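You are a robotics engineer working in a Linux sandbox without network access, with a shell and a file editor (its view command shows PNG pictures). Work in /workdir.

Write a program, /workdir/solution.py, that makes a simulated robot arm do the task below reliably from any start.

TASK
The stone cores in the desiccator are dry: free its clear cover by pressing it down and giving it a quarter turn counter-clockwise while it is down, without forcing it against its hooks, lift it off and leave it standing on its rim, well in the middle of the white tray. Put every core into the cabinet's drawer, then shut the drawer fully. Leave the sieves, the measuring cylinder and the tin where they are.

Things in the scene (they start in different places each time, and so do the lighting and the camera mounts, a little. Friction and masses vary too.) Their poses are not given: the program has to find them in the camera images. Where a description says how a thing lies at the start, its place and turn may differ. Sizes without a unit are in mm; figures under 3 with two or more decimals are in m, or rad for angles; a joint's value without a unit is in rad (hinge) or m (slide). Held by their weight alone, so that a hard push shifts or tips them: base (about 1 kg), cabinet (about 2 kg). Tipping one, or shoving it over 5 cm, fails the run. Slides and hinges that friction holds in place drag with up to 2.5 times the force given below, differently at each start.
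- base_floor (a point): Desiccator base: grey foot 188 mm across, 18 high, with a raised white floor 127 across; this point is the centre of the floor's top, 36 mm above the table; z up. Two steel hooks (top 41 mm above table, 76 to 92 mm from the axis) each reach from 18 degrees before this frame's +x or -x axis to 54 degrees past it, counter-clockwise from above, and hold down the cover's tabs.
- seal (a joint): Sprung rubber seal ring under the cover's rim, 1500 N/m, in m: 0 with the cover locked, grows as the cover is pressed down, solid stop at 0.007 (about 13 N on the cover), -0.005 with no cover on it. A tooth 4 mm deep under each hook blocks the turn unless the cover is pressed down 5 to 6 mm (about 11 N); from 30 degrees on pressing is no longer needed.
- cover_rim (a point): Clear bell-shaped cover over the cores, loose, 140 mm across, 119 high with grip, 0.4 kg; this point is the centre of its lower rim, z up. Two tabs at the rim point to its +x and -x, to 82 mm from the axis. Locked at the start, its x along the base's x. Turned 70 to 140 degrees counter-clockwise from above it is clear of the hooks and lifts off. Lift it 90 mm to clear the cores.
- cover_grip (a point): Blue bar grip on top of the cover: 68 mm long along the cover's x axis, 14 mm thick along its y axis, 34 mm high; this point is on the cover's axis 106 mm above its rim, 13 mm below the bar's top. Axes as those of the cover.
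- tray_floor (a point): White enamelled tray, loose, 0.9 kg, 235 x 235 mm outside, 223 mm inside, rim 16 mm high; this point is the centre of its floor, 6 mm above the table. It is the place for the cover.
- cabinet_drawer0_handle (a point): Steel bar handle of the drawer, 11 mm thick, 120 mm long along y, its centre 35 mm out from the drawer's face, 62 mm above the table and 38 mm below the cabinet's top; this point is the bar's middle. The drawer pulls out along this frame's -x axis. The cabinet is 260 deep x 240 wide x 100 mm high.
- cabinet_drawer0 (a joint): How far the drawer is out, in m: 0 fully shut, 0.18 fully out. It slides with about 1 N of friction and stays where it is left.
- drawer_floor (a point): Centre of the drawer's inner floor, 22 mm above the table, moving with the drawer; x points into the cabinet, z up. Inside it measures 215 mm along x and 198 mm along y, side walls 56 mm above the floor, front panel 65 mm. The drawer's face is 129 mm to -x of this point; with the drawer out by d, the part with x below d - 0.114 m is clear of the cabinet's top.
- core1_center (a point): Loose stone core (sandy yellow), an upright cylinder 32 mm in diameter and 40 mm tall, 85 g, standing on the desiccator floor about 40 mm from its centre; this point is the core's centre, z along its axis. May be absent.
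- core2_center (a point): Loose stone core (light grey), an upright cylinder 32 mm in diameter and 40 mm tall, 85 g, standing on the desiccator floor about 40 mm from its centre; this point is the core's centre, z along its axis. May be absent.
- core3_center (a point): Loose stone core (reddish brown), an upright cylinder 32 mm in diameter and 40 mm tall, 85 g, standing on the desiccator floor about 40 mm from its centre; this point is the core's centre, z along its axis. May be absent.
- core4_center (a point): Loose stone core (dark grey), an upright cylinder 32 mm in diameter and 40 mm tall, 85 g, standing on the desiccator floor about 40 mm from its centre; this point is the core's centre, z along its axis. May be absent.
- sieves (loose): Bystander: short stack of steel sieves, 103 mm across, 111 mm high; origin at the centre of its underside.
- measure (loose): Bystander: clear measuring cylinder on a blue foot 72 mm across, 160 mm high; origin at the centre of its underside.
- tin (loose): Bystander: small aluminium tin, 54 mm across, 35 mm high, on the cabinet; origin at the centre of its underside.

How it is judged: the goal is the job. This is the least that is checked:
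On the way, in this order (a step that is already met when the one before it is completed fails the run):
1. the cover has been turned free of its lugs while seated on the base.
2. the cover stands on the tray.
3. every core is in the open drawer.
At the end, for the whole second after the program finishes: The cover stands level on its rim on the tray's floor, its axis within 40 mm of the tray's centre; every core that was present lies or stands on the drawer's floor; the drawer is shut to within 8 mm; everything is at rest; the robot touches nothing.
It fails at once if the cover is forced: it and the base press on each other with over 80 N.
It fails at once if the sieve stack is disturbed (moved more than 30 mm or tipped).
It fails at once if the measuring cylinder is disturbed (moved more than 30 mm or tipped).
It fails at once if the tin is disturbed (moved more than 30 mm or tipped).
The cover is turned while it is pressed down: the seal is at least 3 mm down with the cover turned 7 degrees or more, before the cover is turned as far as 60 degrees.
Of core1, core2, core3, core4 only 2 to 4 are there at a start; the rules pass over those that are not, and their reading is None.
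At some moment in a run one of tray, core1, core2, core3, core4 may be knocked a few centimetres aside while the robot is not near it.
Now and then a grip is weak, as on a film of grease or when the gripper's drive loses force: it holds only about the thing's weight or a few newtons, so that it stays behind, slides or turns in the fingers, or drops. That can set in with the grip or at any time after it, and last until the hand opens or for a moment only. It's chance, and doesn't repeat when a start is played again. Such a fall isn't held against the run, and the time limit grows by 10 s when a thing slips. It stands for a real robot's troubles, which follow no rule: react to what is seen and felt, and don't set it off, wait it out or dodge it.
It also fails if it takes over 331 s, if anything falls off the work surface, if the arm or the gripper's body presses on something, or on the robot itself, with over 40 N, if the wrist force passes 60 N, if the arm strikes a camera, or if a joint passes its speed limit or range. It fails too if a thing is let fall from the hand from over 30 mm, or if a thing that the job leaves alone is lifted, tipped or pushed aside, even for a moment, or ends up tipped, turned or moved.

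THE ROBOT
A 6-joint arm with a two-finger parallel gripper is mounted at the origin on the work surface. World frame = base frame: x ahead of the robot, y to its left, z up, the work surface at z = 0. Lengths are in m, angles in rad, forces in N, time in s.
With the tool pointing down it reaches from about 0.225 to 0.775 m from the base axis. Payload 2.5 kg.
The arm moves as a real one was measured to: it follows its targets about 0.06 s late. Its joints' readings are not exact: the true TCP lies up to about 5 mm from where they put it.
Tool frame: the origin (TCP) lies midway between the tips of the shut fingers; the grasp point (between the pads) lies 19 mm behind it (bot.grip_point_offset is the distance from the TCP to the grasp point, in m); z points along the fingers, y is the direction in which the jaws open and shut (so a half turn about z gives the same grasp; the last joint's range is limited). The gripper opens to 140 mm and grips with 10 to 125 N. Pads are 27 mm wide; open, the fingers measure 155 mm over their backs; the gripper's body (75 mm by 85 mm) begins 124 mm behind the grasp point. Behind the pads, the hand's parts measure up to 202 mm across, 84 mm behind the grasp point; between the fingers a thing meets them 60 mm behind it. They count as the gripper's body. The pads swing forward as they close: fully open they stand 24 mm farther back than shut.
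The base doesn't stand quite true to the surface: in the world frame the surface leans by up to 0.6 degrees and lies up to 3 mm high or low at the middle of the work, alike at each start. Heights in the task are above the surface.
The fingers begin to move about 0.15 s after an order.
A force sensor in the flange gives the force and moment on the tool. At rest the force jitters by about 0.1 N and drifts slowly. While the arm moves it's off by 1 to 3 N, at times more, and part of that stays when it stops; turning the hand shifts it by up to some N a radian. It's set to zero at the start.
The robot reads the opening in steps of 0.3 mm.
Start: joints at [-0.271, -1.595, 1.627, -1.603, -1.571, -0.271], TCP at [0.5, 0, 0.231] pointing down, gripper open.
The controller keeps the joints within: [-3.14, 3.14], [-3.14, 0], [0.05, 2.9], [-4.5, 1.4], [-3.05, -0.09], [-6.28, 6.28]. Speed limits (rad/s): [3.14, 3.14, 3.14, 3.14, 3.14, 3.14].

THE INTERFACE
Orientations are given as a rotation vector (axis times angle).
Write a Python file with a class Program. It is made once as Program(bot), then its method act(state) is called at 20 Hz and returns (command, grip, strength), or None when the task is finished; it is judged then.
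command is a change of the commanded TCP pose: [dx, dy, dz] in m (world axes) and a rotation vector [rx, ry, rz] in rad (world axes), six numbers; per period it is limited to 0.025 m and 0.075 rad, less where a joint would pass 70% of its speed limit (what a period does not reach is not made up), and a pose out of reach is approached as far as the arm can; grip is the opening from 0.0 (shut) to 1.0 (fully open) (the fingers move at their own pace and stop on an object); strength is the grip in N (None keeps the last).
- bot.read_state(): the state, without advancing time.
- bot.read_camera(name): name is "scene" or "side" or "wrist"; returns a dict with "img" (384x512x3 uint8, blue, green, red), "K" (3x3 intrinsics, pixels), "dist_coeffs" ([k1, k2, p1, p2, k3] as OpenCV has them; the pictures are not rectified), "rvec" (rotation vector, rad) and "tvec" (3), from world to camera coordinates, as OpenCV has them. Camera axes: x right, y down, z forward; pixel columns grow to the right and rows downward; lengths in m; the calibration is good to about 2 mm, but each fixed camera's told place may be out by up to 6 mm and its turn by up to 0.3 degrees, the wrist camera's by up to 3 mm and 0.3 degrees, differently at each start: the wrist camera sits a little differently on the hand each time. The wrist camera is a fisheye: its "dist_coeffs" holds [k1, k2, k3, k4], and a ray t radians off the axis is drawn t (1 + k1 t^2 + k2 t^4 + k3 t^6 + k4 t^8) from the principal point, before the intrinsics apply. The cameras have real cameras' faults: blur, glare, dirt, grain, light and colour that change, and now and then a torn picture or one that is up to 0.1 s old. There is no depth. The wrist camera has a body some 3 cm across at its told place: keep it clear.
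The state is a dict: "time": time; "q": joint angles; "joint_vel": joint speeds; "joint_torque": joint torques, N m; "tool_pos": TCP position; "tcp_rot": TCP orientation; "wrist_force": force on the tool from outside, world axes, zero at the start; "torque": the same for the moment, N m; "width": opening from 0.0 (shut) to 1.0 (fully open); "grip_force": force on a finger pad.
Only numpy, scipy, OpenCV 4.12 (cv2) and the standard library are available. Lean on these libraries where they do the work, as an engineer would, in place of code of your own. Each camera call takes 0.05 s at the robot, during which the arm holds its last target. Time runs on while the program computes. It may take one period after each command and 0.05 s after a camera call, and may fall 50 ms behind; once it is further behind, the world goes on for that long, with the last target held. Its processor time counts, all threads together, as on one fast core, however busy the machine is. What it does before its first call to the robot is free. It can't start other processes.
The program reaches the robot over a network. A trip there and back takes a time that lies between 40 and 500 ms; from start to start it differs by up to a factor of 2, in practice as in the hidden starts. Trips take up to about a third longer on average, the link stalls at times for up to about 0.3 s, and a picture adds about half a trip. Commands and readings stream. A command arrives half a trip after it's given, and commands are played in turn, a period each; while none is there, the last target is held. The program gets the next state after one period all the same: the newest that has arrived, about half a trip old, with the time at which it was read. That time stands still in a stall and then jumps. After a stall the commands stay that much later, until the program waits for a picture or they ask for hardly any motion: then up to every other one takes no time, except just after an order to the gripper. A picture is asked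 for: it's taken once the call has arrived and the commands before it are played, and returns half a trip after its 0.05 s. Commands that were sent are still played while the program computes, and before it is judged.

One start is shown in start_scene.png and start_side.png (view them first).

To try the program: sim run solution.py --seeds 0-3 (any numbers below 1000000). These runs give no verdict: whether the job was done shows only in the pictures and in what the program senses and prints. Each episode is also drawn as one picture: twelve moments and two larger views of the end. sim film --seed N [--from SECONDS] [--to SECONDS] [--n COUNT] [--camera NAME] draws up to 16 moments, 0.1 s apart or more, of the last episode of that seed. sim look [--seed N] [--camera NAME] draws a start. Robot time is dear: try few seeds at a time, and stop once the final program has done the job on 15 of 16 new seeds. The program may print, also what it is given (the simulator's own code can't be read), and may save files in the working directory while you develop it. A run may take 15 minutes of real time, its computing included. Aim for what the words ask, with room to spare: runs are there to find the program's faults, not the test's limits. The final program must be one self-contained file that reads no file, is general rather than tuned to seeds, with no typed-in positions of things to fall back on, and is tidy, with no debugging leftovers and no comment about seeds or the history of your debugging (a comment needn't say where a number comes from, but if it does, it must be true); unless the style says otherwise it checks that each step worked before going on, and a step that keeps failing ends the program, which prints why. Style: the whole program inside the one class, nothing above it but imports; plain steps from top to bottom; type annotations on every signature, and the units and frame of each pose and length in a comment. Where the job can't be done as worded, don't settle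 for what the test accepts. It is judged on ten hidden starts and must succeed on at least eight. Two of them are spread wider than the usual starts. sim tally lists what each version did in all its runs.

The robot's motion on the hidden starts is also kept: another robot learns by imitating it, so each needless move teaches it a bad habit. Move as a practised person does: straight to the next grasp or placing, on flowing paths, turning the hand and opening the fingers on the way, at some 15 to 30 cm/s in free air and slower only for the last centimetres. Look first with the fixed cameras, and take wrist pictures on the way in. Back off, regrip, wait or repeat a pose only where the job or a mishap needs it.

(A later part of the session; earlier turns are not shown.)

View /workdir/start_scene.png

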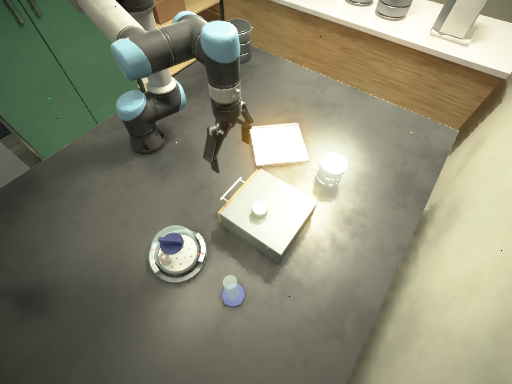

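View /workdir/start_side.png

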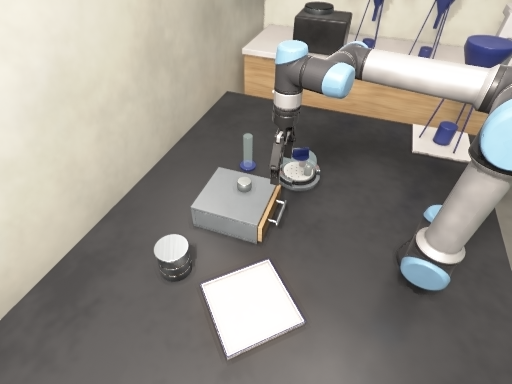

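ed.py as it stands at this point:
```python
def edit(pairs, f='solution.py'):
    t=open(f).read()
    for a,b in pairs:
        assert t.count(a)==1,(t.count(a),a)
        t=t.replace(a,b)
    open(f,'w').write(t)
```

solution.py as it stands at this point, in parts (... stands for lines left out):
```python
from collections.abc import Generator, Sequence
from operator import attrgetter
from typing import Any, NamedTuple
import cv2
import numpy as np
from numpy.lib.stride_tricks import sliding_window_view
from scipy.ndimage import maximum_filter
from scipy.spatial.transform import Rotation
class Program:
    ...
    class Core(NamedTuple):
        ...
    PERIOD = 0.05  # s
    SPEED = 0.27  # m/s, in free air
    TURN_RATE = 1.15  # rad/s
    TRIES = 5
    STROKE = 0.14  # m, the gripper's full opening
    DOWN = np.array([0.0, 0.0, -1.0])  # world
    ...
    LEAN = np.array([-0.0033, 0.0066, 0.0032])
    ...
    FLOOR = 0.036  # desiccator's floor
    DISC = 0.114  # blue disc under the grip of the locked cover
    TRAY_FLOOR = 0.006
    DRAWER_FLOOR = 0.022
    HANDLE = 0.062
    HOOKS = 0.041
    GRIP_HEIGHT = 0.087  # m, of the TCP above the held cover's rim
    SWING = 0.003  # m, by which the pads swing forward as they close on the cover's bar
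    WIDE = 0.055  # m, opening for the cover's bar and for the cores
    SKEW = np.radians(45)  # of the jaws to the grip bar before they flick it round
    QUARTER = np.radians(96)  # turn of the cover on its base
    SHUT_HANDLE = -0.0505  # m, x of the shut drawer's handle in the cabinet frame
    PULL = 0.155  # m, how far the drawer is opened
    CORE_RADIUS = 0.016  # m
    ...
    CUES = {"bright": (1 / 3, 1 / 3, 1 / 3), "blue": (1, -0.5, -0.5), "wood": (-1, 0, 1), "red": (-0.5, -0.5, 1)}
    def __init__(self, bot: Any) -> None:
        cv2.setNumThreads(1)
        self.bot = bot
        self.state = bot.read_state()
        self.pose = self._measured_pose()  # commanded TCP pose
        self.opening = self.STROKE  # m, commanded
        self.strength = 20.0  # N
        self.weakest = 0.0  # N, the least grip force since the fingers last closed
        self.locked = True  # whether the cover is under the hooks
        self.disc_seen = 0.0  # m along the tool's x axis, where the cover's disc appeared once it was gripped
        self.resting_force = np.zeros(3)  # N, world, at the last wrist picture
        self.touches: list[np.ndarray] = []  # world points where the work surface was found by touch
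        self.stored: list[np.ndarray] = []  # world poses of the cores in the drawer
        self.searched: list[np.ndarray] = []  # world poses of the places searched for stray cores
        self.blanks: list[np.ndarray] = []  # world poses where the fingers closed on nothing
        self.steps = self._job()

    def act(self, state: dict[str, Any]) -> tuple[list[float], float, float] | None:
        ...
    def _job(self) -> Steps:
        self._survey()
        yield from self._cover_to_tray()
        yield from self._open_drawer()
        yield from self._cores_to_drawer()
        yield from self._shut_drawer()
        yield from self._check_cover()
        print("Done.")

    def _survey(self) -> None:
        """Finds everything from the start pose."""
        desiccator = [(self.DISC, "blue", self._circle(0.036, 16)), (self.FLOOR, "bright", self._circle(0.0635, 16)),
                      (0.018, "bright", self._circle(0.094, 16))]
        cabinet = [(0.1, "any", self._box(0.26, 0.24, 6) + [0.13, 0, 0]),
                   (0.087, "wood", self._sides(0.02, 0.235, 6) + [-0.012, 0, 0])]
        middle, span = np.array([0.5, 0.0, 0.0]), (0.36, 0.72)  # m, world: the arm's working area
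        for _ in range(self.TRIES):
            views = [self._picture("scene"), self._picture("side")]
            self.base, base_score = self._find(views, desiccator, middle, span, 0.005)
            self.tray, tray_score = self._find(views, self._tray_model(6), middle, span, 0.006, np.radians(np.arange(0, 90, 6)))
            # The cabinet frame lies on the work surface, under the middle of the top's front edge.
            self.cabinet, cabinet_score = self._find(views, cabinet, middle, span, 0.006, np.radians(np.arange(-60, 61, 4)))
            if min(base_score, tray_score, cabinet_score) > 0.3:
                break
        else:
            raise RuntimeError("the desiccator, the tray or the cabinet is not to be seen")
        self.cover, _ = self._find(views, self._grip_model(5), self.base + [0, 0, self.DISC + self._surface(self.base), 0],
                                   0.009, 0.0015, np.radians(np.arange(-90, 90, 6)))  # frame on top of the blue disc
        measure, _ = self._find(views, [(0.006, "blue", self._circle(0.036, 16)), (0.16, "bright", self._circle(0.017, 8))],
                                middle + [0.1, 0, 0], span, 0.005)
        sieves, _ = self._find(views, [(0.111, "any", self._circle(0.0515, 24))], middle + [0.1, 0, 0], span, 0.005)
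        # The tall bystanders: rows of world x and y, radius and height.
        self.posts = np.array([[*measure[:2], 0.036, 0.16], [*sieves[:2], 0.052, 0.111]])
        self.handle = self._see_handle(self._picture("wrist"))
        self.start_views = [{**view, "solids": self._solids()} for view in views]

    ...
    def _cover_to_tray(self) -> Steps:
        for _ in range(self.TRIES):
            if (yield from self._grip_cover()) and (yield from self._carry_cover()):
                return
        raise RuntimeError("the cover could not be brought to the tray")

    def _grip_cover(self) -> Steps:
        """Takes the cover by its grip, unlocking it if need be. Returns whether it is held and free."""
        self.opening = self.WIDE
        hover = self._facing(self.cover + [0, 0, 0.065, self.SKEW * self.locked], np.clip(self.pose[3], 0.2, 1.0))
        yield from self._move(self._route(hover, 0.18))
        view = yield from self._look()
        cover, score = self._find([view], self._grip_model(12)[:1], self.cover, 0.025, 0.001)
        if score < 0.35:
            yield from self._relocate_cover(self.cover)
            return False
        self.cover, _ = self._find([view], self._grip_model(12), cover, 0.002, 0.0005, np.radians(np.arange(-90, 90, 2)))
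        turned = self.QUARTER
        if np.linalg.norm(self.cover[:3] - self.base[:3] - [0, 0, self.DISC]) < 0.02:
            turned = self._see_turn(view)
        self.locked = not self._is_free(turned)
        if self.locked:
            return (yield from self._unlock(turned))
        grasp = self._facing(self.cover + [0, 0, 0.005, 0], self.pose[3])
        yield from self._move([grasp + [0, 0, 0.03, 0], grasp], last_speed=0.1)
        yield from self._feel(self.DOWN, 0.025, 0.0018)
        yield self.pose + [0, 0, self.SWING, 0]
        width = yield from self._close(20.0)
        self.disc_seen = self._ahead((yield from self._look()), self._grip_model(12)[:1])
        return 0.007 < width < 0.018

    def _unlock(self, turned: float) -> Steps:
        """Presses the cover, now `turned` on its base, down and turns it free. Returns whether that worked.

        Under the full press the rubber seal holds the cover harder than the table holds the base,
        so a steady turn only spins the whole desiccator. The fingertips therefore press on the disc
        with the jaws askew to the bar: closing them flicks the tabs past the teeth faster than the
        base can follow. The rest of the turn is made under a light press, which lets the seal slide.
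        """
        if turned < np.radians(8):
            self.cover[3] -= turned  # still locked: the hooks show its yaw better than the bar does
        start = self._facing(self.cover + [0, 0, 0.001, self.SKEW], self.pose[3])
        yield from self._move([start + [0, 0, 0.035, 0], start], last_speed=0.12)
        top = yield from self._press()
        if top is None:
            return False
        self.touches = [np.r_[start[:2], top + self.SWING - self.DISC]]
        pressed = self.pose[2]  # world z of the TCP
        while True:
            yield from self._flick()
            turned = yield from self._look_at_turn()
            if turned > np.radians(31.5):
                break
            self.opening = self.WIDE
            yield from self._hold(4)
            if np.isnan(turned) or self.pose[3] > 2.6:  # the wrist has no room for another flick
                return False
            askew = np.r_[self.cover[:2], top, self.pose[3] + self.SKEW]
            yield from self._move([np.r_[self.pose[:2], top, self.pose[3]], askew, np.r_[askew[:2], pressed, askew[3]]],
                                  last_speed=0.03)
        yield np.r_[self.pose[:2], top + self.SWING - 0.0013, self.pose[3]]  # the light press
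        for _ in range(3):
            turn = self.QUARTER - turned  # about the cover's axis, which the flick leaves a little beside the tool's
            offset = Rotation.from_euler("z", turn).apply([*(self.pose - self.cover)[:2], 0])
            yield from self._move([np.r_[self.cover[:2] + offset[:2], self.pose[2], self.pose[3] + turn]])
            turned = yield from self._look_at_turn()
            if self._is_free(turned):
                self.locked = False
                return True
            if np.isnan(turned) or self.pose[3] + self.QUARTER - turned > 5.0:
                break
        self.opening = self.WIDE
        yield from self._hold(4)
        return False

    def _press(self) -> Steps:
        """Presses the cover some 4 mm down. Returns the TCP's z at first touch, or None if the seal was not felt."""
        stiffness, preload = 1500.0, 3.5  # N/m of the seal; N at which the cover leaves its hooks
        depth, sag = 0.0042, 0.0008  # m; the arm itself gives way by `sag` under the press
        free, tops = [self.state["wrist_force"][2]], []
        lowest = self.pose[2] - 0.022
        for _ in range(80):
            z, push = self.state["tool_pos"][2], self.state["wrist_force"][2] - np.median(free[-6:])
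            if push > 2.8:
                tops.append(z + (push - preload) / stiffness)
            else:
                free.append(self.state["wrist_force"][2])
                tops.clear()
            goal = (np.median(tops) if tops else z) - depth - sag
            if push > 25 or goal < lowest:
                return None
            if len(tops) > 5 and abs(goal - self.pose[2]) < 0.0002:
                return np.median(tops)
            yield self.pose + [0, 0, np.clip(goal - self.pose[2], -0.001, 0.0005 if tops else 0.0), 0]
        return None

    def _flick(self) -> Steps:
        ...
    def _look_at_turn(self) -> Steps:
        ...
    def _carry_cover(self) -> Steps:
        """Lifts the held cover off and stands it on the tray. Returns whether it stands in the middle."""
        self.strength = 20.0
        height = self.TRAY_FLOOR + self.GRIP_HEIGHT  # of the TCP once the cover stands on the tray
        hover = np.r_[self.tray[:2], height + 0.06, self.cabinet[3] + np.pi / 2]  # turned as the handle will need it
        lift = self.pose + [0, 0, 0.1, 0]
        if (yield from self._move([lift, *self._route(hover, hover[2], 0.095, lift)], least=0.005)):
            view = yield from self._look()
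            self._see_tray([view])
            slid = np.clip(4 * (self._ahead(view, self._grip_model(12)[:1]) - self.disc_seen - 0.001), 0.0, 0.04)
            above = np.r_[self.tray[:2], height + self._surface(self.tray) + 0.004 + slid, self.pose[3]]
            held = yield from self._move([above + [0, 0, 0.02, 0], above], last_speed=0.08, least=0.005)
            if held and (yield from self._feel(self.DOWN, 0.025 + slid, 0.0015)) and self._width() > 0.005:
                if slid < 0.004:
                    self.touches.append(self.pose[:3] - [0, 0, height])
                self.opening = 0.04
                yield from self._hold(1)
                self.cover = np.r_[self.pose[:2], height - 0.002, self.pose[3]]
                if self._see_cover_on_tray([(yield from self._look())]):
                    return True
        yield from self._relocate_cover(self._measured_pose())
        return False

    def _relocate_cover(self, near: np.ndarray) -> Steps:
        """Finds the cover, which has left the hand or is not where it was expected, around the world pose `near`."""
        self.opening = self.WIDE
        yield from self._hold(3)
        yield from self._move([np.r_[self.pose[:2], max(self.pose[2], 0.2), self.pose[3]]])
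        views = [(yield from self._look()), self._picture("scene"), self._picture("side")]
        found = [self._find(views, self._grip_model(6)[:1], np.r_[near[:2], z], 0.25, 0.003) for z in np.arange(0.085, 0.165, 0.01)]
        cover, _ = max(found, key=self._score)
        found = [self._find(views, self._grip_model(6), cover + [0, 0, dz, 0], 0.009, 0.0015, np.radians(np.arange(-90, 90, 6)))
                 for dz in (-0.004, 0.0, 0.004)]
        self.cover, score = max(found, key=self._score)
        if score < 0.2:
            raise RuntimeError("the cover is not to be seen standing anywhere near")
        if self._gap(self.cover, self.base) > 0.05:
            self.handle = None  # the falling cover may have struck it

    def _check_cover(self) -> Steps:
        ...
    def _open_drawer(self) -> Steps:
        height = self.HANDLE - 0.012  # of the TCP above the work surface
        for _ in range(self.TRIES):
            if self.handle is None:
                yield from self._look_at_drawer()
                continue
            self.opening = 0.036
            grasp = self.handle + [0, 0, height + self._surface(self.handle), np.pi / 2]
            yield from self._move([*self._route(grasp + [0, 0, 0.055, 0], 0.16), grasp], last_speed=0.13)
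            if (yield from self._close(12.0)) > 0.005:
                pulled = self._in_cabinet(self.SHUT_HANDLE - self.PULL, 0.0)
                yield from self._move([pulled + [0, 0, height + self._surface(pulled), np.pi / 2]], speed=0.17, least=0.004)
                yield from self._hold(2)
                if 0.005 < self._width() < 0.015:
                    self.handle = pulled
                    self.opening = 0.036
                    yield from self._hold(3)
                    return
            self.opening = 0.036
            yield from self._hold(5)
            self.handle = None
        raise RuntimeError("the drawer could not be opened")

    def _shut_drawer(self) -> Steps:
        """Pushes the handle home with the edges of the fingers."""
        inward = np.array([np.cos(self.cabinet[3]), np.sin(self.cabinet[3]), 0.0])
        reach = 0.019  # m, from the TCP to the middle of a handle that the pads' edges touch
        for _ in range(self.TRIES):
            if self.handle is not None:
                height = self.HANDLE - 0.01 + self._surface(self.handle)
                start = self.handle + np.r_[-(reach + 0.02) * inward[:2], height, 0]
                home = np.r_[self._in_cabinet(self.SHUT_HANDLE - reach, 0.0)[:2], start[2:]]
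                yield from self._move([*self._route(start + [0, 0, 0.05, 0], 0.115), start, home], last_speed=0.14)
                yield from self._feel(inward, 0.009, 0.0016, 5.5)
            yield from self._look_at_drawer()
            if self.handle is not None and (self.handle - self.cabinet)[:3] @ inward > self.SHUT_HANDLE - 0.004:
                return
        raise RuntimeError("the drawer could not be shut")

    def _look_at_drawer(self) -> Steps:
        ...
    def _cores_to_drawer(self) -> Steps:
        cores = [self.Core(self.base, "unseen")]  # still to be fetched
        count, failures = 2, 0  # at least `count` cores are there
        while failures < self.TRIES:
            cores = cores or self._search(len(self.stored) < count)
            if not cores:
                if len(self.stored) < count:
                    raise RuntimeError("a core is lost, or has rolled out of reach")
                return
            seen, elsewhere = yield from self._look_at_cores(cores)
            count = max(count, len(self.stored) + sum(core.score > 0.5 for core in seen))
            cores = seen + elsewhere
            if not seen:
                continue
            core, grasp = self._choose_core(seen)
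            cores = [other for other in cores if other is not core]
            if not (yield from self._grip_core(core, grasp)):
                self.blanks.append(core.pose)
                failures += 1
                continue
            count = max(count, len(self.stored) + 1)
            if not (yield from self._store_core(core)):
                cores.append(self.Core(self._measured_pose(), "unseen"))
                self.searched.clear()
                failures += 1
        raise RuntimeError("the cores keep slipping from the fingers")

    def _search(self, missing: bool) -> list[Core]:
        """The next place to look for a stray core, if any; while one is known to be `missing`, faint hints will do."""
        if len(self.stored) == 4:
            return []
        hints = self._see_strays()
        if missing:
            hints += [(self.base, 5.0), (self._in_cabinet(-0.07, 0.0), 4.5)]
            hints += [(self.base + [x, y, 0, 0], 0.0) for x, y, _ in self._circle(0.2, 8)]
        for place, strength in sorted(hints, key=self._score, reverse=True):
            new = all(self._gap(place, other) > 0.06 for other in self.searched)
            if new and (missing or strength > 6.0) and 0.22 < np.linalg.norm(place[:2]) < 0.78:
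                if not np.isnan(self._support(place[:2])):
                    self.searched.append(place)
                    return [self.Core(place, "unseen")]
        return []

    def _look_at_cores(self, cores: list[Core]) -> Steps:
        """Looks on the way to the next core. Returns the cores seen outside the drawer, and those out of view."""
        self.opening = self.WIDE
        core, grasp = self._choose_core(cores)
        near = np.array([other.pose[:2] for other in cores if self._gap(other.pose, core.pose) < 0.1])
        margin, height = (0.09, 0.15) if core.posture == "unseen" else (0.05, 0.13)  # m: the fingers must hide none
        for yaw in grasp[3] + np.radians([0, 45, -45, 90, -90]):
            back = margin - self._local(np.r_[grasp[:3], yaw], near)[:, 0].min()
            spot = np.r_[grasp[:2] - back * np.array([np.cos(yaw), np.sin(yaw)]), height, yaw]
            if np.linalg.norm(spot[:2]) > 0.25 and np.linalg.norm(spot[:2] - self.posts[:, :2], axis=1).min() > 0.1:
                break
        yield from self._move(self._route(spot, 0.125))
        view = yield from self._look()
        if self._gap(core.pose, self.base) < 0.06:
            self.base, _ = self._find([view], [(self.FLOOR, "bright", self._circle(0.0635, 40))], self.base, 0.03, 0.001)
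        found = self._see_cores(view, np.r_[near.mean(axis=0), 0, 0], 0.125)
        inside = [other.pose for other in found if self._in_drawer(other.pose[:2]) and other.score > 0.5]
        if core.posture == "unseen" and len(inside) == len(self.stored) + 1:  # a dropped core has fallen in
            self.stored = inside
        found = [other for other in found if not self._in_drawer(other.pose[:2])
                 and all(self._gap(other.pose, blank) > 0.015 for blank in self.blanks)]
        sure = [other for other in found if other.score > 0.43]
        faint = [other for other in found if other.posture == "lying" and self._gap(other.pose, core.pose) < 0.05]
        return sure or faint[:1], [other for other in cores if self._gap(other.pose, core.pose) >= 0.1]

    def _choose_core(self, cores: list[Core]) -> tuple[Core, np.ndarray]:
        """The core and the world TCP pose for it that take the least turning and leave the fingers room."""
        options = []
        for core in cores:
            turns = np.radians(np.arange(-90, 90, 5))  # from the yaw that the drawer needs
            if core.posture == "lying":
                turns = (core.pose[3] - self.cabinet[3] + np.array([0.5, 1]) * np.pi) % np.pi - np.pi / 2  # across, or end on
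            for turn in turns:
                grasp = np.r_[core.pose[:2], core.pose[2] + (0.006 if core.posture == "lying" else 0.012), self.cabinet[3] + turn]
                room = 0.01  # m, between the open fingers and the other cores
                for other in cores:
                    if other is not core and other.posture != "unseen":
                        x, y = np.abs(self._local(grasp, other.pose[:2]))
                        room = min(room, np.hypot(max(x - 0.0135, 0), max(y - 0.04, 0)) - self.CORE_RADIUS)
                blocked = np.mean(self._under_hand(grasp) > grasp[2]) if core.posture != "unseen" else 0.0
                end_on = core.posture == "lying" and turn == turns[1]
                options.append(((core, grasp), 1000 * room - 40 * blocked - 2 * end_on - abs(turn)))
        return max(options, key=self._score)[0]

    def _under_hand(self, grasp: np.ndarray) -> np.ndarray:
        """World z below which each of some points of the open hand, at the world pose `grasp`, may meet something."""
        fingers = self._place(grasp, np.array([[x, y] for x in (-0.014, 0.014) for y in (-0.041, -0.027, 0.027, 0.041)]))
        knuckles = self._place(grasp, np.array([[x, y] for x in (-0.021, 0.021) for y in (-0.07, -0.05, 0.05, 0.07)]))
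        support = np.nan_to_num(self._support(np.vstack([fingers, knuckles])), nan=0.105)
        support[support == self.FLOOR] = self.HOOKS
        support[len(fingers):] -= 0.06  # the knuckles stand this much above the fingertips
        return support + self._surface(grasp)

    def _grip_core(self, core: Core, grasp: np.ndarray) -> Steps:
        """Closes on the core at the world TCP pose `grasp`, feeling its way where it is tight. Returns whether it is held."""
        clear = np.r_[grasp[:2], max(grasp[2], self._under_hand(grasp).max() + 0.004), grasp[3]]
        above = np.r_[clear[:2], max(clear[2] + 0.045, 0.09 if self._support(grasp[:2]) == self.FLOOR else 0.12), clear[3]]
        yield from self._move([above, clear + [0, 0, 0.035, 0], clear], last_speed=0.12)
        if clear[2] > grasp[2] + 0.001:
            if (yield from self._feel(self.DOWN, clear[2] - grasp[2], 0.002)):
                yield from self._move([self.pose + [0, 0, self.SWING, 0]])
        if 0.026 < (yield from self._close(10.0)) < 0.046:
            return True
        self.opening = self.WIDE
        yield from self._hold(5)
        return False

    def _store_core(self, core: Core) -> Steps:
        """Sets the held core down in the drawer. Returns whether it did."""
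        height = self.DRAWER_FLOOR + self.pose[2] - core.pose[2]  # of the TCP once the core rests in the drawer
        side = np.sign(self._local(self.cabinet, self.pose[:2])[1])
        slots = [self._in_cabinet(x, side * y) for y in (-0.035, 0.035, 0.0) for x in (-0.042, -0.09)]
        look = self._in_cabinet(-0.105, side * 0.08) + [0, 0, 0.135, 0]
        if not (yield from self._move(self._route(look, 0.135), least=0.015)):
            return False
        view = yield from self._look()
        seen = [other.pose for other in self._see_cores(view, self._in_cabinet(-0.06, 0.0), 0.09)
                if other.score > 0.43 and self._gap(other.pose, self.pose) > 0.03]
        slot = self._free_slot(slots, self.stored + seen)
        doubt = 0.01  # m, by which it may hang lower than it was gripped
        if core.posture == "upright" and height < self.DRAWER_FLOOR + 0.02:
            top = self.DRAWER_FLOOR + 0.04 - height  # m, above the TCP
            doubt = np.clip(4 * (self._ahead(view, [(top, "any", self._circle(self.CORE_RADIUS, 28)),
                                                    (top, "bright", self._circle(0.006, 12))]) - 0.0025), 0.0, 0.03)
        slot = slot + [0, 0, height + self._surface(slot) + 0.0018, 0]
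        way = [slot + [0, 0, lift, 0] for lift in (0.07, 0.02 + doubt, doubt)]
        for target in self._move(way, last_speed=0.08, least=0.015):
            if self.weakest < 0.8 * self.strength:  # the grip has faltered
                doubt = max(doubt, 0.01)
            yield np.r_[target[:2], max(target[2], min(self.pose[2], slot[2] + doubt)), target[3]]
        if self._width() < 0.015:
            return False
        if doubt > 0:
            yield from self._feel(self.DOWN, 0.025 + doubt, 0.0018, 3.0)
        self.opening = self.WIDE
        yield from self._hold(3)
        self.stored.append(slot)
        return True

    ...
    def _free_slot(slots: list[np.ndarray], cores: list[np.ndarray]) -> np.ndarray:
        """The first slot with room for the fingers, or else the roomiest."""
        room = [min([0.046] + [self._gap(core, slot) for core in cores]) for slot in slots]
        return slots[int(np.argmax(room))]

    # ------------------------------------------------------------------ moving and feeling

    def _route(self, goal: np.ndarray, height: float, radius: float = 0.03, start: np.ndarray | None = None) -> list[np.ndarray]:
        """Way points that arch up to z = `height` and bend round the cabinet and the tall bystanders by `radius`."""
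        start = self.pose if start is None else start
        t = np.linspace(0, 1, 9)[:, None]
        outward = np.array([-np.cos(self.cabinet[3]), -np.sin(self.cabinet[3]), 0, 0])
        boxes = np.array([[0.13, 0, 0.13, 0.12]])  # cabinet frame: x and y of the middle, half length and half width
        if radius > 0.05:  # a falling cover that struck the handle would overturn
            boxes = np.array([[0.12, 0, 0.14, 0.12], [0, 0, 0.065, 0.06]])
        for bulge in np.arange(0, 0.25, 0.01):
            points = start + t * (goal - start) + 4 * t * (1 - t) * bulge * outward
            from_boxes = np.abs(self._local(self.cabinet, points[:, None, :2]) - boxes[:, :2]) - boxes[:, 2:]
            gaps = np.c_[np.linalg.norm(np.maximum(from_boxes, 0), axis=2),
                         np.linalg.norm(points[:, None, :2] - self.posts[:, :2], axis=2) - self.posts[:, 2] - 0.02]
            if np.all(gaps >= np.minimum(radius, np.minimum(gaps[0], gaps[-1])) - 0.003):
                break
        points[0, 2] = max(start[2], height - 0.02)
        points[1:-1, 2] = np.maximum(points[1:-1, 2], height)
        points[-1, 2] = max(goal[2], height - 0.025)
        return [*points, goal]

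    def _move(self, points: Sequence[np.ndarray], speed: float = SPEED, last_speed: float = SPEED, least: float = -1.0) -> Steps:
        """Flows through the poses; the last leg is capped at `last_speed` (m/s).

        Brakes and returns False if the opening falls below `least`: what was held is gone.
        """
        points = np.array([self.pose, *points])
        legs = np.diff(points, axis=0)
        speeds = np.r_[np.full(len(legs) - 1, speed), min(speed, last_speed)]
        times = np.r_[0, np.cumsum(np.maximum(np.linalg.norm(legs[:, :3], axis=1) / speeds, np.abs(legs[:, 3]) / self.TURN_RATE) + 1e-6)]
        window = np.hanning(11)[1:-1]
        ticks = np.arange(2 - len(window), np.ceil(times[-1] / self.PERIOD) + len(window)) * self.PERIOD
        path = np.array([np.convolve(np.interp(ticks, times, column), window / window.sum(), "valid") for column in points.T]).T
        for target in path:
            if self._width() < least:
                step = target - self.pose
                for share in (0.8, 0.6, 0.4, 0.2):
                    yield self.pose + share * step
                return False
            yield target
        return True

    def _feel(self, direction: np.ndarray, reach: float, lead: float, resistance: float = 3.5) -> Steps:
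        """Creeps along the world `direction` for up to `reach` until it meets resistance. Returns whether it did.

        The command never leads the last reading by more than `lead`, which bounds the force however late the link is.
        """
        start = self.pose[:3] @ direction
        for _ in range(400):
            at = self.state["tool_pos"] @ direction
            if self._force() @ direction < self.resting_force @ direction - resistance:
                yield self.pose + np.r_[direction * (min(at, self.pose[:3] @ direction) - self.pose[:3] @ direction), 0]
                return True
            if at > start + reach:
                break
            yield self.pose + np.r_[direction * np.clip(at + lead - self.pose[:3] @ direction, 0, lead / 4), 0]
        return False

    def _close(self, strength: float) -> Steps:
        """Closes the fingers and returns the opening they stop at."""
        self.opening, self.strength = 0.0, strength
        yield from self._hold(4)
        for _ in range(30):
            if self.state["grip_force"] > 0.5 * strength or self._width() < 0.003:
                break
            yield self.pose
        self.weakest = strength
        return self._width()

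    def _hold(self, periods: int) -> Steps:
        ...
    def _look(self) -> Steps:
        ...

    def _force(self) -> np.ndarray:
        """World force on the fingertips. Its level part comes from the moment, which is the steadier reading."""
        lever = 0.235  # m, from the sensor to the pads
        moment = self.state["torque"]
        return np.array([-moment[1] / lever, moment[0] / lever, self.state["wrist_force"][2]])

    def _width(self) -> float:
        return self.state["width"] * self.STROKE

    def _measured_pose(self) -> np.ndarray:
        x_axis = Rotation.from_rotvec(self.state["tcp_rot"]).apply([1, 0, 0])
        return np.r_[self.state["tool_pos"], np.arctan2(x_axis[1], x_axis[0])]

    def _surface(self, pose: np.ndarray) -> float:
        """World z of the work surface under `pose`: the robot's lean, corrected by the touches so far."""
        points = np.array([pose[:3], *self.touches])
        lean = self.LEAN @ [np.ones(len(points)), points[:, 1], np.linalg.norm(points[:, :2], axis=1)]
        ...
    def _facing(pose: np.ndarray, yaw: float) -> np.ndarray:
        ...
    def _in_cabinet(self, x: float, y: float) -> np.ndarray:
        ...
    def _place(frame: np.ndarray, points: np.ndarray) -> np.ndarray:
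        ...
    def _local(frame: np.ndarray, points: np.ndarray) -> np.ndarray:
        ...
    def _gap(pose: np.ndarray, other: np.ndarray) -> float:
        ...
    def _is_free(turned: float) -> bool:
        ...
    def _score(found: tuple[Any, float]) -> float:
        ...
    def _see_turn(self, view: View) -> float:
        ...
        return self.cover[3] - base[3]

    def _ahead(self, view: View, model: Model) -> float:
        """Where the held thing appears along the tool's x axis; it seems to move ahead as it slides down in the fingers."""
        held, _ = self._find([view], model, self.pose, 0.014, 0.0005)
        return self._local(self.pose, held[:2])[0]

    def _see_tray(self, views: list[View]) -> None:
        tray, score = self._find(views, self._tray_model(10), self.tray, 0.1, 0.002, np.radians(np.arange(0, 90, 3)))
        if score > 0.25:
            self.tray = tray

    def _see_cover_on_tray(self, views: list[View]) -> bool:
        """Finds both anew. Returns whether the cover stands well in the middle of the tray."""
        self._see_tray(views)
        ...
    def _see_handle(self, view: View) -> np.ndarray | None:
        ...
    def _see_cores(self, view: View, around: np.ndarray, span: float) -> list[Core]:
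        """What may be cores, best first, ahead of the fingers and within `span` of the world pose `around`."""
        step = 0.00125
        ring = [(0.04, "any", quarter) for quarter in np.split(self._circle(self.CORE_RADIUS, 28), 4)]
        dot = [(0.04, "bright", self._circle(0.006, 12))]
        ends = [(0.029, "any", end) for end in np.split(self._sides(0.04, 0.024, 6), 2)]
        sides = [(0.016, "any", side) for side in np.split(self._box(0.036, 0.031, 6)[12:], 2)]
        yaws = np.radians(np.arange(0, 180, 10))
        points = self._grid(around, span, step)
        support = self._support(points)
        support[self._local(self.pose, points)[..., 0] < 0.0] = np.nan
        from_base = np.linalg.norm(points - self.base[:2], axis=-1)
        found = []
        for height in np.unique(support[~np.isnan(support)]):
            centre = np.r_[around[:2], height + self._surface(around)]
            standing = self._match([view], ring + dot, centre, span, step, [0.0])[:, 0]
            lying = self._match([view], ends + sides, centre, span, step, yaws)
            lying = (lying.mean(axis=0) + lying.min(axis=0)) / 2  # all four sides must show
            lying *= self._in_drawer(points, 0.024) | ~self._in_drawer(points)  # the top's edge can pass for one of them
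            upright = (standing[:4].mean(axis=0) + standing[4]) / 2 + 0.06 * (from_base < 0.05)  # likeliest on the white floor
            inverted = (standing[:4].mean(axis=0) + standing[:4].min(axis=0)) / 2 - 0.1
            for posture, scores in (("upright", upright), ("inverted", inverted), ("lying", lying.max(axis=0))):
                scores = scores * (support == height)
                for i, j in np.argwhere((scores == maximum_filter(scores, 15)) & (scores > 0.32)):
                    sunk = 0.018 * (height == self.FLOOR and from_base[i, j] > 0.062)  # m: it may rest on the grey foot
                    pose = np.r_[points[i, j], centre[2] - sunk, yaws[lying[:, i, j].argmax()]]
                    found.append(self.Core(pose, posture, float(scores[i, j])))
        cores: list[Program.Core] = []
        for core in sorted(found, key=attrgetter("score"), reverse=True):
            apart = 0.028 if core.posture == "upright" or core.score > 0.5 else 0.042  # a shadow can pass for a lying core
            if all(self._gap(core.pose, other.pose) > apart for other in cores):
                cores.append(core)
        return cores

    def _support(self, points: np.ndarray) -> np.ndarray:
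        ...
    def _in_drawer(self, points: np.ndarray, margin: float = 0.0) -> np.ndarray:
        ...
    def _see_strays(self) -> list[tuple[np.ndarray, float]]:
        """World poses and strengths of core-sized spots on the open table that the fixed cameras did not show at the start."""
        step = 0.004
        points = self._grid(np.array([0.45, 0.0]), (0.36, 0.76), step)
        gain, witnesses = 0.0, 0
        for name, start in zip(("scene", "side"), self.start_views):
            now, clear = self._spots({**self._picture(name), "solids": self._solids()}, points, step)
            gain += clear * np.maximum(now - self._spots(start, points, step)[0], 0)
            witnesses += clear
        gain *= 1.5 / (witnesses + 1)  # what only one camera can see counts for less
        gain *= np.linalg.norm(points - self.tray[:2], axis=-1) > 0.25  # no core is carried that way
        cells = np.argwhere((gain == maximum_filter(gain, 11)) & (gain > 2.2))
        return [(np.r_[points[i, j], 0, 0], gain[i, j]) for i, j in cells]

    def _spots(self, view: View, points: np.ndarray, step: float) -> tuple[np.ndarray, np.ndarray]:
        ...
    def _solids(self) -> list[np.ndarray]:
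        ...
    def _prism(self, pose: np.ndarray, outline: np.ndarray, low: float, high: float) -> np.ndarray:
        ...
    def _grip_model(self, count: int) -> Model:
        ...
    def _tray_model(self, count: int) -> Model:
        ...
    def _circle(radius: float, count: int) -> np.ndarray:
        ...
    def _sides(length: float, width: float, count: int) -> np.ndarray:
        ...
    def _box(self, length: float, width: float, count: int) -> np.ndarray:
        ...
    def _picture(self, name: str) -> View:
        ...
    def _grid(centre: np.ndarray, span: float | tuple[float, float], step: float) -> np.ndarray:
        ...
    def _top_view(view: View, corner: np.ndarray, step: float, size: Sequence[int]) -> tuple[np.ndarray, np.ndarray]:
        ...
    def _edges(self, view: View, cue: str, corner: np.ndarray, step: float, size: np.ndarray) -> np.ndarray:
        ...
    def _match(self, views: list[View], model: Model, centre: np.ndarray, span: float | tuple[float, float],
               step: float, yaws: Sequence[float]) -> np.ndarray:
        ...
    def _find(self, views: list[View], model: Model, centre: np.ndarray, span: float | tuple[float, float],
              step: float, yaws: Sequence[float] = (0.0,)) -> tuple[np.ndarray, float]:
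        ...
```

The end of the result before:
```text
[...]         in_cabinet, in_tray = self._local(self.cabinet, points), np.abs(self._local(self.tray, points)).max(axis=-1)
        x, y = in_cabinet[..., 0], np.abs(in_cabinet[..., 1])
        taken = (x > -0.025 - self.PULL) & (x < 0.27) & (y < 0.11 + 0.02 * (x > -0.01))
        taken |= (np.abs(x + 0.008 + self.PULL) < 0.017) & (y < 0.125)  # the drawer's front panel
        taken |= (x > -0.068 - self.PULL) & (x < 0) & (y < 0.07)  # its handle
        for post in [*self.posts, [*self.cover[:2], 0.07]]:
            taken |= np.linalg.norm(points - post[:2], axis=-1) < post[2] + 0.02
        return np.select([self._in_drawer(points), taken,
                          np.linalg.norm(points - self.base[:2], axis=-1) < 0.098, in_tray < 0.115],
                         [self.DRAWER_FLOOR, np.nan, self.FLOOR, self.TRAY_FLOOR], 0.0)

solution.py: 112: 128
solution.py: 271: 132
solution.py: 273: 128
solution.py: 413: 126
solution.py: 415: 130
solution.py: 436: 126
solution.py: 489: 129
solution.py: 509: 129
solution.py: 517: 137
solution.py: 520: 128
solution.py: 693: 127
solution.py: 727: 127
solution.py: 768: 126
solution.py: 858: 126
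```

```bash
cd /workdir && python3 - <<'P'
from ed import edit
edit([
('''        print("Done.")
''','''        print(f"Done: the cover stands on the tray and {len(self.stored)} cores are shut in the drawer.")
'''),
('''        """Finds everything from the start pose."""
''','''        """Finds the world poses of everything from the start pose.

        The frames of the base and the tray lie at z = 0 under their middles, the cabinet's at z = 0 under
        the middle of its top's front edge with x pointing inward, and the cover's on top of its blue disc.
        """
'''),
('''        for _ in range(self.TRIES):
            views = [self._picture("scene"), self._picture("side")]
''','''        tray_yaws, cabinet_yaws = np.radians(np.arange(0, 90, 6)), np.radians(np.arange(-60, 61, 4))
        for _ in range(self.TRIES):
            views = [self._picture("scene"), self._picture("side")]
'''),
("middle, span, 0.006, np.radians(np.arange(0, 90, 6)))\n            # The cabinet frame lies on the work surface, under the middle of the top's front edge.\n","middle, span, 0.006, tray_yaws)\n"),
("middle, span, 0.006, np.radians(np.arange(-60, 61, 4)))","middle, span, 0.006, cabinet_yaws)"),
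("np.radians(np.arange(-90, 90, 6)))  # frame on top of the blue disc","np.radians(np.arange(-90, 90, 6)))"),
('''        self.pose = self._measured_pose()  # commanded TCP pose''','''        self.pose = self._measured_pose()  # commanded world pose of the TCP'''),
('''        top = yield from self._press()
''','''        top = yield from self._press()  # m, world z of the TCP as it first touches the locked cover
'''),
("pressed = self.pose[2]  # world z of the TCP","pressed = self.pose[2]  # m, world z of the TCP"),
("if turned > np.radians(31.5):\n","if turned > np.radians(31.5):  # past the teeth\n"),
("self.pose[3] > 2.6:  # the wrist has no room for another flick","self.pose[3] > 2.6:  # no proper grip, or no room in the wrist to flick again"),
('''"""Presses the cover some 4 mm down. Returns the TCP's z at first touch, or None if the seal was not felt."""''','''"""Presses the tabs below the teeth. Returns the TCP's world z at first touch, or None if the seal is not felt."""'''),
("lowest = self.pose[2] - 0.022\n","lowest = self.pose[2] - 0.022  # m, world z\n"),
("self.GRIP_HEIGHT  # of the TCP once the cover stands on the tray","self.GRIP_HEIGHT  # m, of the TCP above the surface once the cover stands on the tray"),
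('''            slid = np.clip(4 * (self._ahead(view, self._grip_model(12)[:1]) - self.disc_seen - 0.001), 0.0, 0.04)
''','''            shift = self._ahead(view, self._grip_model(12)[:1]) - self.disc_seen  # m, along the tool's x axis
            slid = np.clip(4 * (shift - 0.001), 0.0, 0.04)  # m, down in the fingers
'''),
('''        self.opening = self.WIDE
        yield from self._hold(3)
        yield from self._move([np.r_[self.pose[:2], max(''','''        print("The cover is not where it should be: looking for it.")
        self.opening = self.WIDE
        yield from self._hold(3)
        yield from self._move([np.r_[self.pose[:2], max('''),
('''        found = [self._find(views, self._grip_model(6)[:1], np.r_[near[:2], z], 0.25, 0.003) for z in np.arange(0.085, 0.165, 0.01)]
        cover, _ = max(found, key=self._score)
        found = [self._find(views, self._grip_model(6), cover + [0, 0, dz, 0], 0.009, 0.0015, np.radians(np.arange(-90, 90, 6)))
                 for dz in (-0.004, 0.0, 0.004)]
''','''        model, yaws = self._grip_model(6), np.radians(np.arange(-90, 90, 6))
        found = [self._find(views, model[:1], np.r_[near[:2], z], 0.25, 0.003) for z in np.arange(0.085, 0.165, 0.01)]
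        cover, _ = max(found, key=self._score)
        found = [self._find(views, model, cover + [0, 0, dz, 0], 0.009, 0.0015, yaws) for dz in (-0.004, 0.0, 0.004)]
'''),
('''        height = self.HANDLE - 0.012  # of the TCP above the work surface
''','''        """Pinches the handle from above and pulls it out along the cabinet's axis."""
        height = self.HANDLE - 0.012  # m, of the TCP above the work surface
'''),
('''                yield from self._move([pulled + [0, 0, height + self._surface(pulled), np.pi / 2]], speed=0.17, least=0.004)
''','''                end = pulled + [0, 0, height + self._surface(pulled), np.pi / 2]
                yield from self._move([end], speed=0.17, least=0.004)
'''),
('''            self.opening = 0.036
            yield from self._hold(5)
''','''            print("The handle slipped from the fingers: looking for it.")
            self.opening = 0.036
            yield from self._hold(5)
'''),
("np.sin(self.cabinet[3]), 0.0])\n        reach","np.sin(self.cabinet[3]), 0.0])  # world\n        reach"),
("height = self.HANDLE - 0.01 + self._surface(self.handle)\n","height = self.HANDLE - 0.01 + self._surface(self.handle)  # m, world z of the TCP\n"),
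('''        cores = [self.Core(self.base, "unseen")]  # still to be fetched
''','''        """Fetches the cores one by one, until all that were seen are stored and no stray one shows."""
        cores = [self.Core(self.base, "unseen")]  # still to be fetched
'''),
('''                self.blanks.append(core.pose)
''','''                print("The fingers closed on no core.")
                self.blanks.append(core.pose)
'''),
('''                cores.append(self.Core(self._measured_pose(), "unseen"))
''','''                print("A core slipped from the fingers: looking for it.")
                cores.append(self.Core(self._measured_pose(), "unseen"))
'''),
('''            new = all(self._gap(place, other) > 0.06 for other in self.searched)
            if new and (missing or strength > 6.0) and 0.22 < np.linalg.norm(place[:2]) < 0.78:
                if not np.isnan(self._support(place[:2])):
                    self.searched.append(place)
                    return [self.Core(place, "unseen")]
''','''            new = all(self._gap(place, other) > 0.06 for other in self.searched)
            reachable = 0.22 < np.linalg.norm(place[:2]) < 0.78 and not np.isnan(self._support(place[:2]))
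            if new and reachable and (missing or strength > 6.0):
                print("Looking for a stray core.")
                self.searched.append(place)
                return [self.Core(place, "unseen")]
'''),
('''        margin, height = (0.09, 0.15) if core.posture == "unseen" else (0.05, 0.13)  # m: the fingers must hide none
''','''        # The TCP stays `margin` (m) behind the nearby cores, at world z = `height`, so that the fingers hide none.
        margin, height = (0.09, 0.15) if core.posture == "unseen" else (0.05, 0.13)
'''),
('''            if core.posture == "lying":
                turns = (core.pose[3] - self.cabinet[3] + np.array([0.5, 1]) * np.pi) % np.pi - np.pi / 2  # across, or end on
            for turn in turns:
                grasp = np.r_[core.pose[:2], core.pose[2] + (0.006 if core.posture == "lying" else 0.012), self.cabinet[3] + turn]
''','''            height = 0.012  # m, of the TCP above the core's underside
            if core.posture == "lying":  # taken across its axis, or else end on
                turns, height = (core.pose[3] - self.cabinet[3] + np.array([0.5, 1]) * np.pi) % np.pi - np.pi / 2, 0.006
            for turn in turns:
                grasp = np.r_[core.pose[:2], core.pose[2] + height, self.cabinet[3] + turn]
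'''),
('''"""Closes on the core at the world TCP pose `grasp`, feeling its way where it is tight. Returns whether it is held."""''','''"""Closes at the world TCP pose `grasp`, feeling its way where it is tight. Returns whether a core is held."""'''),
("def _grip_core(self, core: Core, grasp: np.ndarray)","def _grip_core(self, grasp: np.ndarray)"),
("self._grip_core(core, grasp)","self._grip_core(grasp)"),
('''        above = np.r_[clear[:2], max(clear[2] + 0.045, 0.09 if self._support(grasp[:2]) == self.FLOOR else 0.12), clear[3]]
''','''        over = 0.09 if self._support(grasp[:2]) == self.FLOOR else 0.12  # m, world z: above the cores, or the drawer too
        above = np.r_[clear[:2], max(clear[2] + 0.045, over), clear[3]]
'''),
('''        if clear[2] > grasp[2] + 0.001:
            if (yield from self._feel(self.DOWN, clear[2] - grasp[2], 0.002)):
                yield from self._move([self.pose + [0, 0, self.SWING, 0]])
''','''        if clear[2] > grasp[2] + 0.001 and (yield from self._feel(self.DOWN, clear[2] - grasp[2], 0.002)):
            yield self.pose + [0, 0, self.SWING, 0]
'''),
("  # of the TCP once the core rests in the drawer","  # m, of the TCP above the surface once it is stored"),
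("# the knuckles stand this much above the fingertips","# m, by which the knuckles stand above the fingertips"),
('''    def _route(self, goal: np.ndarray, height: float, radius: float = 0.03, start: np.ndarray | None = None) -> list[np.ndarray]:
        """Way points that arch up to z = `height` and bend round the cabinet and the tall bystanders by `radius`."""
''','''    def _route(self, goal: np.ndarray, height: float, radius: float = 0.03,
               start: np.ndarray | None = None) -> list[np.ndarray]:
        """World poses that arch up to z = `height` and pass `radius` from the cabinet and the tall bystanders."""
'''),
('''        boxes = np.array([[0.13, 0, 0.13, 0.12]])  # cabinet frame: x and y of the middle, half length and half width
        if radius > 0.05:  # a falling cover that struck the handle would overturn
            boxes = np.array([[0.12, 0, 0.14, 0.12], [0, 0, 0.065, 0.06]])
''','''        # The cabinet and its shut handle: x and y of the middle, half length and half width (m, cabinet frame).
        boxes = np.array([[0.12, 0, 0.14, 0.12], [0, 0, 0.065, 0.06]])
'''),
('''    def _move(self, points: Sequence[np.ndarray], speed: float = SPEED, last_speed: float = SPEED, least: float = -1.0) -> Steps:
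        """Flows through the poses; the last leg is capped at `last_speed` (m/s).

        Brakes and returns False if the opening falls below `least`: what was held is gone.
''','''    def _move(self, points: Sequence[np.ndarray], speed: float = SPEED, last_speed: float = SPEED,
              least: float = -1.0) -> Steps:
        """Flows through the world TCP poses at `speed` (m/s); the last leg is capped at `last_speed`.

        Brakes and returns False if the opening falls below `least` (m): what was held is gone.
'''),
('''        times = np.r_[0, np.cumsum(np.maximum(np.linalg.norm(legs[:, :3], axis=1) / speeds, np.abs(legs[:, 3]) / self.TURN_RATE) + 1e-6)]
        window = np.hanning(11)[1:-1]
''','''        durations = np.maximum(np.linalg.norm(legs[:, :3], axis=1) / speeds, np.abs(legs[:, 3]) / self.TURN_RATE)
        times = np.r_[0, np.cumsum(durations + 1e-6)]
        window = np.hanning(11)[1:-1] / 5  # sums to 1; rounds the corners, the start and the stop
'''),
('''np.convolve(np.interp(ticks, times, column), window / window.sum(), "valid")''','''np.convolve(np.interp(ticks, times, column), window, "valid")'''),
('''"""Creeps along the world `direction` for up to `reach` until it meets resistance. Returns whether it did.

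        The command never leads the last reading by more than `lead`, which bounds the force however late the link is.''','''"""Creeps along the world `direction` for up to `reach` (m) until it meets `resistance` (N). Returns whether it did.

        The command never leads the last reading by more than `lead` (m), which bounds the force however late the link is.'''),
('''"""Closes the fingers and returns the opening they stop at."""''','''"""Closes the fingers with `strength` (N) and returns the opening (m) they stop at."""'''),
('''    def _width(self) -> float:
''','''    def _width(self) -> float:
        """The measured opening, m."""
'''),
('''    def _measured_pose(self) -> np.ndarray:
''','''    def _measured_pose(self) -> np.ndarray:
        """The TCP's world pose at the last reading."""
'''),
('''"""Where the held thing appears along the tool's x axis; it seems to move ahead as it slides down in the fingers."""''','''"""Where the held thing appears along the tool's x axis (m); it seems to move ahead as it slides down."""'''),
('''    def _see_tray(self, views: list[View]) -> None:
''','''    def _see_tray(self, views: list[View]) -> None:
        """Updates the tray's world pose, if it is clearly seen."""
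'''),
('''            upright = (standing[:4].mean(axis=0) + standing[4]) / 2 + 0.06 * (from_base < 0.05)  # likeliest on the white floor
''','''            upright = (standing[:4].mean(axis=0) + standing[4]) / 2 + 0.06 * (from_base < 0.05)  # likeliest on the floor
'''),
('''"""World poses and strengths of core-sized spots on the open table that the fixed cameras did not show at the start."""''','''"""World poses and strengths of core-sized spots on the table that the fixed cameras did not show at the start."""'''),
])
P
awk 'length>125{print FNR": "$0}' solution.py; python3 -c "
import numpy as np; print(np.hanning(11)[1:-1].sum())"; sed -n '/def _in_drawer/,$p' solution.py; python3 -m pyflakes solution.py 2>&1 | head
```

```text
788:                 *[self._prism(np.r_[post[:2], 0, 0], self._circle(post[2] + 0.012, 12), 0.0, post[3]) for post in self.posts]]
878:                 layer[k] = np.einsum("cn,cnij->ij", np.float32([np.cos(normals), np.sin(normals)]), shifted[:, rows, columns])
5.0
    def _in_drawer(self, points: np.ndarray, margin: float = 0.0) -> np.ndarray:
        """Whether cores at the world x, y `points` are in the open drawer, and `margin` clear of the cabinet's top."""
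        local = self._local(self.cabinet, points)
        return (local[..., 0] > 0.016 - self.PULL) & (local[..., 0] < -margin) & (np.abs(local[..., 1]) < 0.088)

    def _see_strays(self) -> list[tuple[np.ndarray, float]]:
        """World poses and strengths of core-sized spots on the table that the fixed cameras did not show at the start."""
        step = 0.004
        points = self._grid(np.array([0.45, 0.0]), (0.36, 0.76), step)
        gain, witnesses = 0.0, 0
        for name, start in zip(("scene", "side"), self.start_views):
            now, clear = self._spots({**self._picture(name), "solids": self._solids()}, points, step)
            gain += clear * np.maximum(now - self._spots(start, points, step)[0], 0)
            witnesses += clear
        gain *= 1.5 / (witnesses + 1)  # what only one camera can see counts for less
        gain *= np.linalg.norm(points - self.tray[:2], axis=-1) > 0.25  # no core is carried that way
        cells = np.argwhere((gain == maximum_filter(gain, 11)) & (gain > 2.2))
        return [(np.r_[points[i, j], 0, 0], gain[i, j]) for i, j in cells]

    def _spots(self, view: View, points: np.ndarray, step: float) -> tuple[np.ndarray, np.ndarray]:
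        """How far each grid point of a fixed picture stands out as a small spot, and where the table is in clear view."""
        level = 0.02  # m, height of a core's middle
        image, clear = self._top_view(view, np.r_[points[0, 0], level], step, points.shape[:2])
        eye = view["eye"]
        hidden = np.uint8(~clear)
        for solid in view["solids"]:
            shade = eye[:2] + (solid[:, :2] - eye[:2]) * (eye[2] - level) / (eye[2] - solid[:, 2:])
            cv2.fillConvexPoly(hidden, cv2.convexHull(np.int32((shade - points[0, 0])[:, ::-1] / step)), 1)
        weight = np.float32(1 - cv2.dilate(hidden, np.ones((5, 5))))[..., None]
        background = cv2.GaussianBlur(image * weight, (0, 0), 8) / (cv2.GaussianBlur(weight, (0, 0), 8)[..., None] + 1e-6)
        smooth = cv2.GaussianBlur((image - background) * weight, (0, 0), 2.3)
        xx, yy, xy = (cv2.Sobel(smooth, -1, *order, scale=1 / 4) for order in ((2, 0), (0, 2), (1, 1)))
        spots = np.maximum(np.abs(xx + yy) - np.hypot(xx - yy, 2 * xy), 0).mean(axis=2)  # curved both ways, unlike an edge
        clear = weight[..., 0] > 0
        return spots / (np.percentile(spots[clear], 97) + 0.0005), clear

    def _solids(self) -> list[np.ndarray]:
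        """World points whose convex hulls enclose the arm and the known things."""
        tcp, origin = self.pose, np.zeros(4)
        upper_arm = [self._prism(place, self._circle(0.17, 8), tcp[2] + 0.27, 0.7) for place in (tcp, origin)]
        return [np.vstack(upper_arm), self._prism(tcp, self._circle(0.08, 8), tcp[2], tcp[2] + 0.4),
                self._prism(origin, self._circle(0.2, 8), 0.0, 0.7),
                self._prism(self.cabinet, self._box(0.44, 0.24, 12) + [0.045, 0, 0], 0.0, 0.1),
                self._prism(self._in_cabinet(self.SHUT_HANDLE - self.PULL, 0.0), self._box(0.02, 0.13, 4), 0.05, 0.07),
                self._prism(self.base, self._circle(0.096, 16), 0.0, 0.04),
                self._prism(self.tray, self._box(0.24, 0.24, 12), 0.0, 0.016),
                self._prism(self.cover, self._circle(0.07, 12), 0.0, self.cover[2] + 0.03),
                *[self._prism(np.r_[post[:2], 0, 0], self._circle(post[2] + 0.012, 12), 0.0, post[3]) for post in self.posts]]

    def _prism(self, pose: np.ndarray, outline: np.ndarray, low: float, high: float) -> np.ndarray:
        """World points of the outline, placed at the x, y and yaw of `pose`, at two heights."""
        xy = self._place(pose, outline[:, :2])
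        return np.vstack([np.c_[xy, np.full(len(xy), z)] for z in (low, high)])

    def _grip_model(self, count: int) -> Model:
        """The blue disc and the bar on it, in a frame on top of the disc."""
        return [(0.0, "blue", self._circle(0.035, 3 * count)), (0.032, "any", self._box(0.064, 0.014, count)[2 * count:]),
                (0.028, "blue", self._sides(0.068, 0.012, 3))]

    def _tray_model(self, count: int) -> Model:
        return [(0.016, "bright", self._box(0.234, 0.234, count))]

    # ------------------------------------------------------------------ matching outlines

    @staticmethod
    def _circle(radius: float, count: int) -> np.ndarray:
        angles = np.linspace(0, 2 * np.pi, count, endpoint=False)
        return np.c_[radius * np.cos(angles), radius * np.sin(angles), angles + np.pi]

    @staticmethod
    def _sides(length: float, width: float, count: int) -> np.ndarray:
        """The -x side, then the +x side, of a centred rectangle that is `length` along x and `width` along y."""
        along = ((np.arange(count) + 0.5) / count - 0.5) * width
        return np.array([[side * length / 2, y, (1 + side) * np.pi / 2] for side in (-1, 1) for y in along])

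    def _box(self, length: float, width: float, count: int) -> np.ndarray:
        """A centred rectangle: its two x sides, then its two y sides."""
        y, x, normal = self._sides(width, length, count).T
        return np.vstack([self._sides(length, width, count), np.c_[x, y, np.pi / 2 - normal]])

    def _picture(self, name: str) -> View:
        view = dict(self.bot.read_camera(name))
        self.state = self.bot.read_state()
        view["log"] = np.log(cv2.GaussianBlur(view["img"].astype(np.float32), (0, 0), 0.7) + 15)
        view["eye"] = -Rotation.from_rotvec(view["rvec"]).inv().apply(view["tvec"])  # m, world
        return view

    @staticmethod
    def _grid(centre: np.ndarray, span: float | tuple[float, float], step: float) -> np.ndarray:
        """World x, y of a grid that reaches `span` each way from `centre`; rows run along x and columns along y."""
        rows, columns = np.round(np.broadcast_to(span, 2) / step).astype(int)
        return centre[:2] + np.moveaxis(np.mgrid[-rows:rows + 1, -columns:columns + 1], 0, -1) * step

    @staticmethod
    def _top_view(view: View, corner: np.ndarray, step: float, size: Sequence[int]) -> tuple[np.ndarray, np.ndarray]:
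        """The log picture on a level grid that starts at the world point `corner`, and which cells it covers."""
        rotation = Rotation.from_rotvec(view["rvec"]).as_matrix()
        to_camera = np.c_[rotation[:, 1] * step, rotation[:, 0] * step, rotation @ corner + view["tvec"]]
        lens = cv2.fisheye if len(view["dist_coeffs"]) == 4 else cv2
        u, v = lens.initUndistortRectifyMap(view["K"], view["dist_coeffs"], np.eye(3), np.linalg.inv(to_camera),
                                            (int(size[1]), int(size[0])), cv2.CV_32FC1)
        rows, columns = view["log"].shape[:2]
        return (cv2.remap(view["log"], u, v, cv2.INTER_LINEAR, borderMode=cv2.BORDER_REPLICATE),
                (u > 1) & (u < columns - 2) & (v > 1) & (v < rows - 2))

    def _edges(self, view: View, cue: str, corner: np.ndarray, step: float, size: np.ndarray) -> np.ndarray:
        """Contrast-normalised edge vectors of the top view.

        For the cue "any" their angles are doubled, so that an edge counts alike whichever side is the brighter.
        """
        image, covered = self._top_view(view, corner, step, size)
        if cue != "any":
            image = cv2.transform(image, np.float32([self.CUES[cue]]))
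        gx, gy = cv2.Sobel(image, -1, 0, 1, scale=1 / 8), cv2.Sobel(image, -1, 1, 0, scale=1 / 8)
        if cue == "any":
            mean = np.float32([self.CUES["bright"]])
            gx, gy = cv2.transform(gx * gx - gy * gy, mean), cv2.transform(2 * gx * gy, mean)
            root = np.sqrt(cv2.magnitude(gx, gy)) + 1e-6
            gx, gy = gx / root, gy / root
        distance = np.linalg.norm(corner + np.r_[size * step / 2, 0] - view["eye"])
        pixel = max(distance / view["K"][0, 0] / step, 1.0)  # in grid cells
        contrast = 1.5 * np.sqrt(cv2.GaussianBlur(gx * gx + gy * gy, (0, 0), 2 * pixel)) + 0.015 / pixel
        return np.stack([gx, gy]) * covered / contrast

    def _match(self, views: list[View], model: Model, centre: np.ndarray, span: float | tuple[float, float],
               step: float, yaws: Sequence[float]) -> np.ndarray:
        """Scores, up to about 1, of each layer at each yaw and each x, y within `span` of the world point `centre`."""
        half = np.round(np.broadcast_to(span, 2) / step).astype(int)
        scores = np.zeros((len(model), len(yaws), *(2 * half + 1)), np.float32)
        for layer, (height, cue, outline) in zip(scores, model):
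            margin = int(np.hypot(outline[:, 0], outline[:, 1]).max() / step) + 2
            corner = np.r_[centre[:2] - (half + margin) * step, centre[2] + height]
            edges = sum(self._edges(view, cue, corner, step, 2 * (half + margin) + 1) for view in views)
            shifted = sliding_window_view(edges.astype(np.float32), layer.shape[1:], axis=(1, 2))
            for k, yaw in enumerate(yaws):
                rows, columns = np.round(self._place(np.array([0, 0, 0, yaw]), outline[:, :2]).T / step).astype(int) + margin
                normals = (outline[:, 2] + yaw) * (2 if cue == "any" else 1)
                layer[k] = np.einsum("cn,cnij->ij", np.float32([np.cos(normals), np.sin(normals)]), shifted[:, rows, columns])
            layer /= len(views) * len(outline)
        return scores

    def _find(self, views: list[View], model: Model, centre: np.ndarray, span: float | tuple[float, float],
              step: float, yaws: Sequence[float] = (0.0,)) -> tuple[np.ndarray, float]:
        """The world pose at which the model matches best, at the height of `centre`, and its score."""
        weights = np.float32([len(outline) for _, _, outline in model])
        scores = np.tensordot(weights / weights.sum(), self._match(views, model, centre, span, step, yaws), 1)
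        k, *cell = np.unravel_index(scores.argmax(), scores.shape)
        offset = (np.array(cell) - np.array(scores.shape[1:]) // 2) * step
        return np.r_[centre[:2] + offset, centre[2], yaws[k]], float(scores.max())
solution.py:499:32: undefined name 'self'
```

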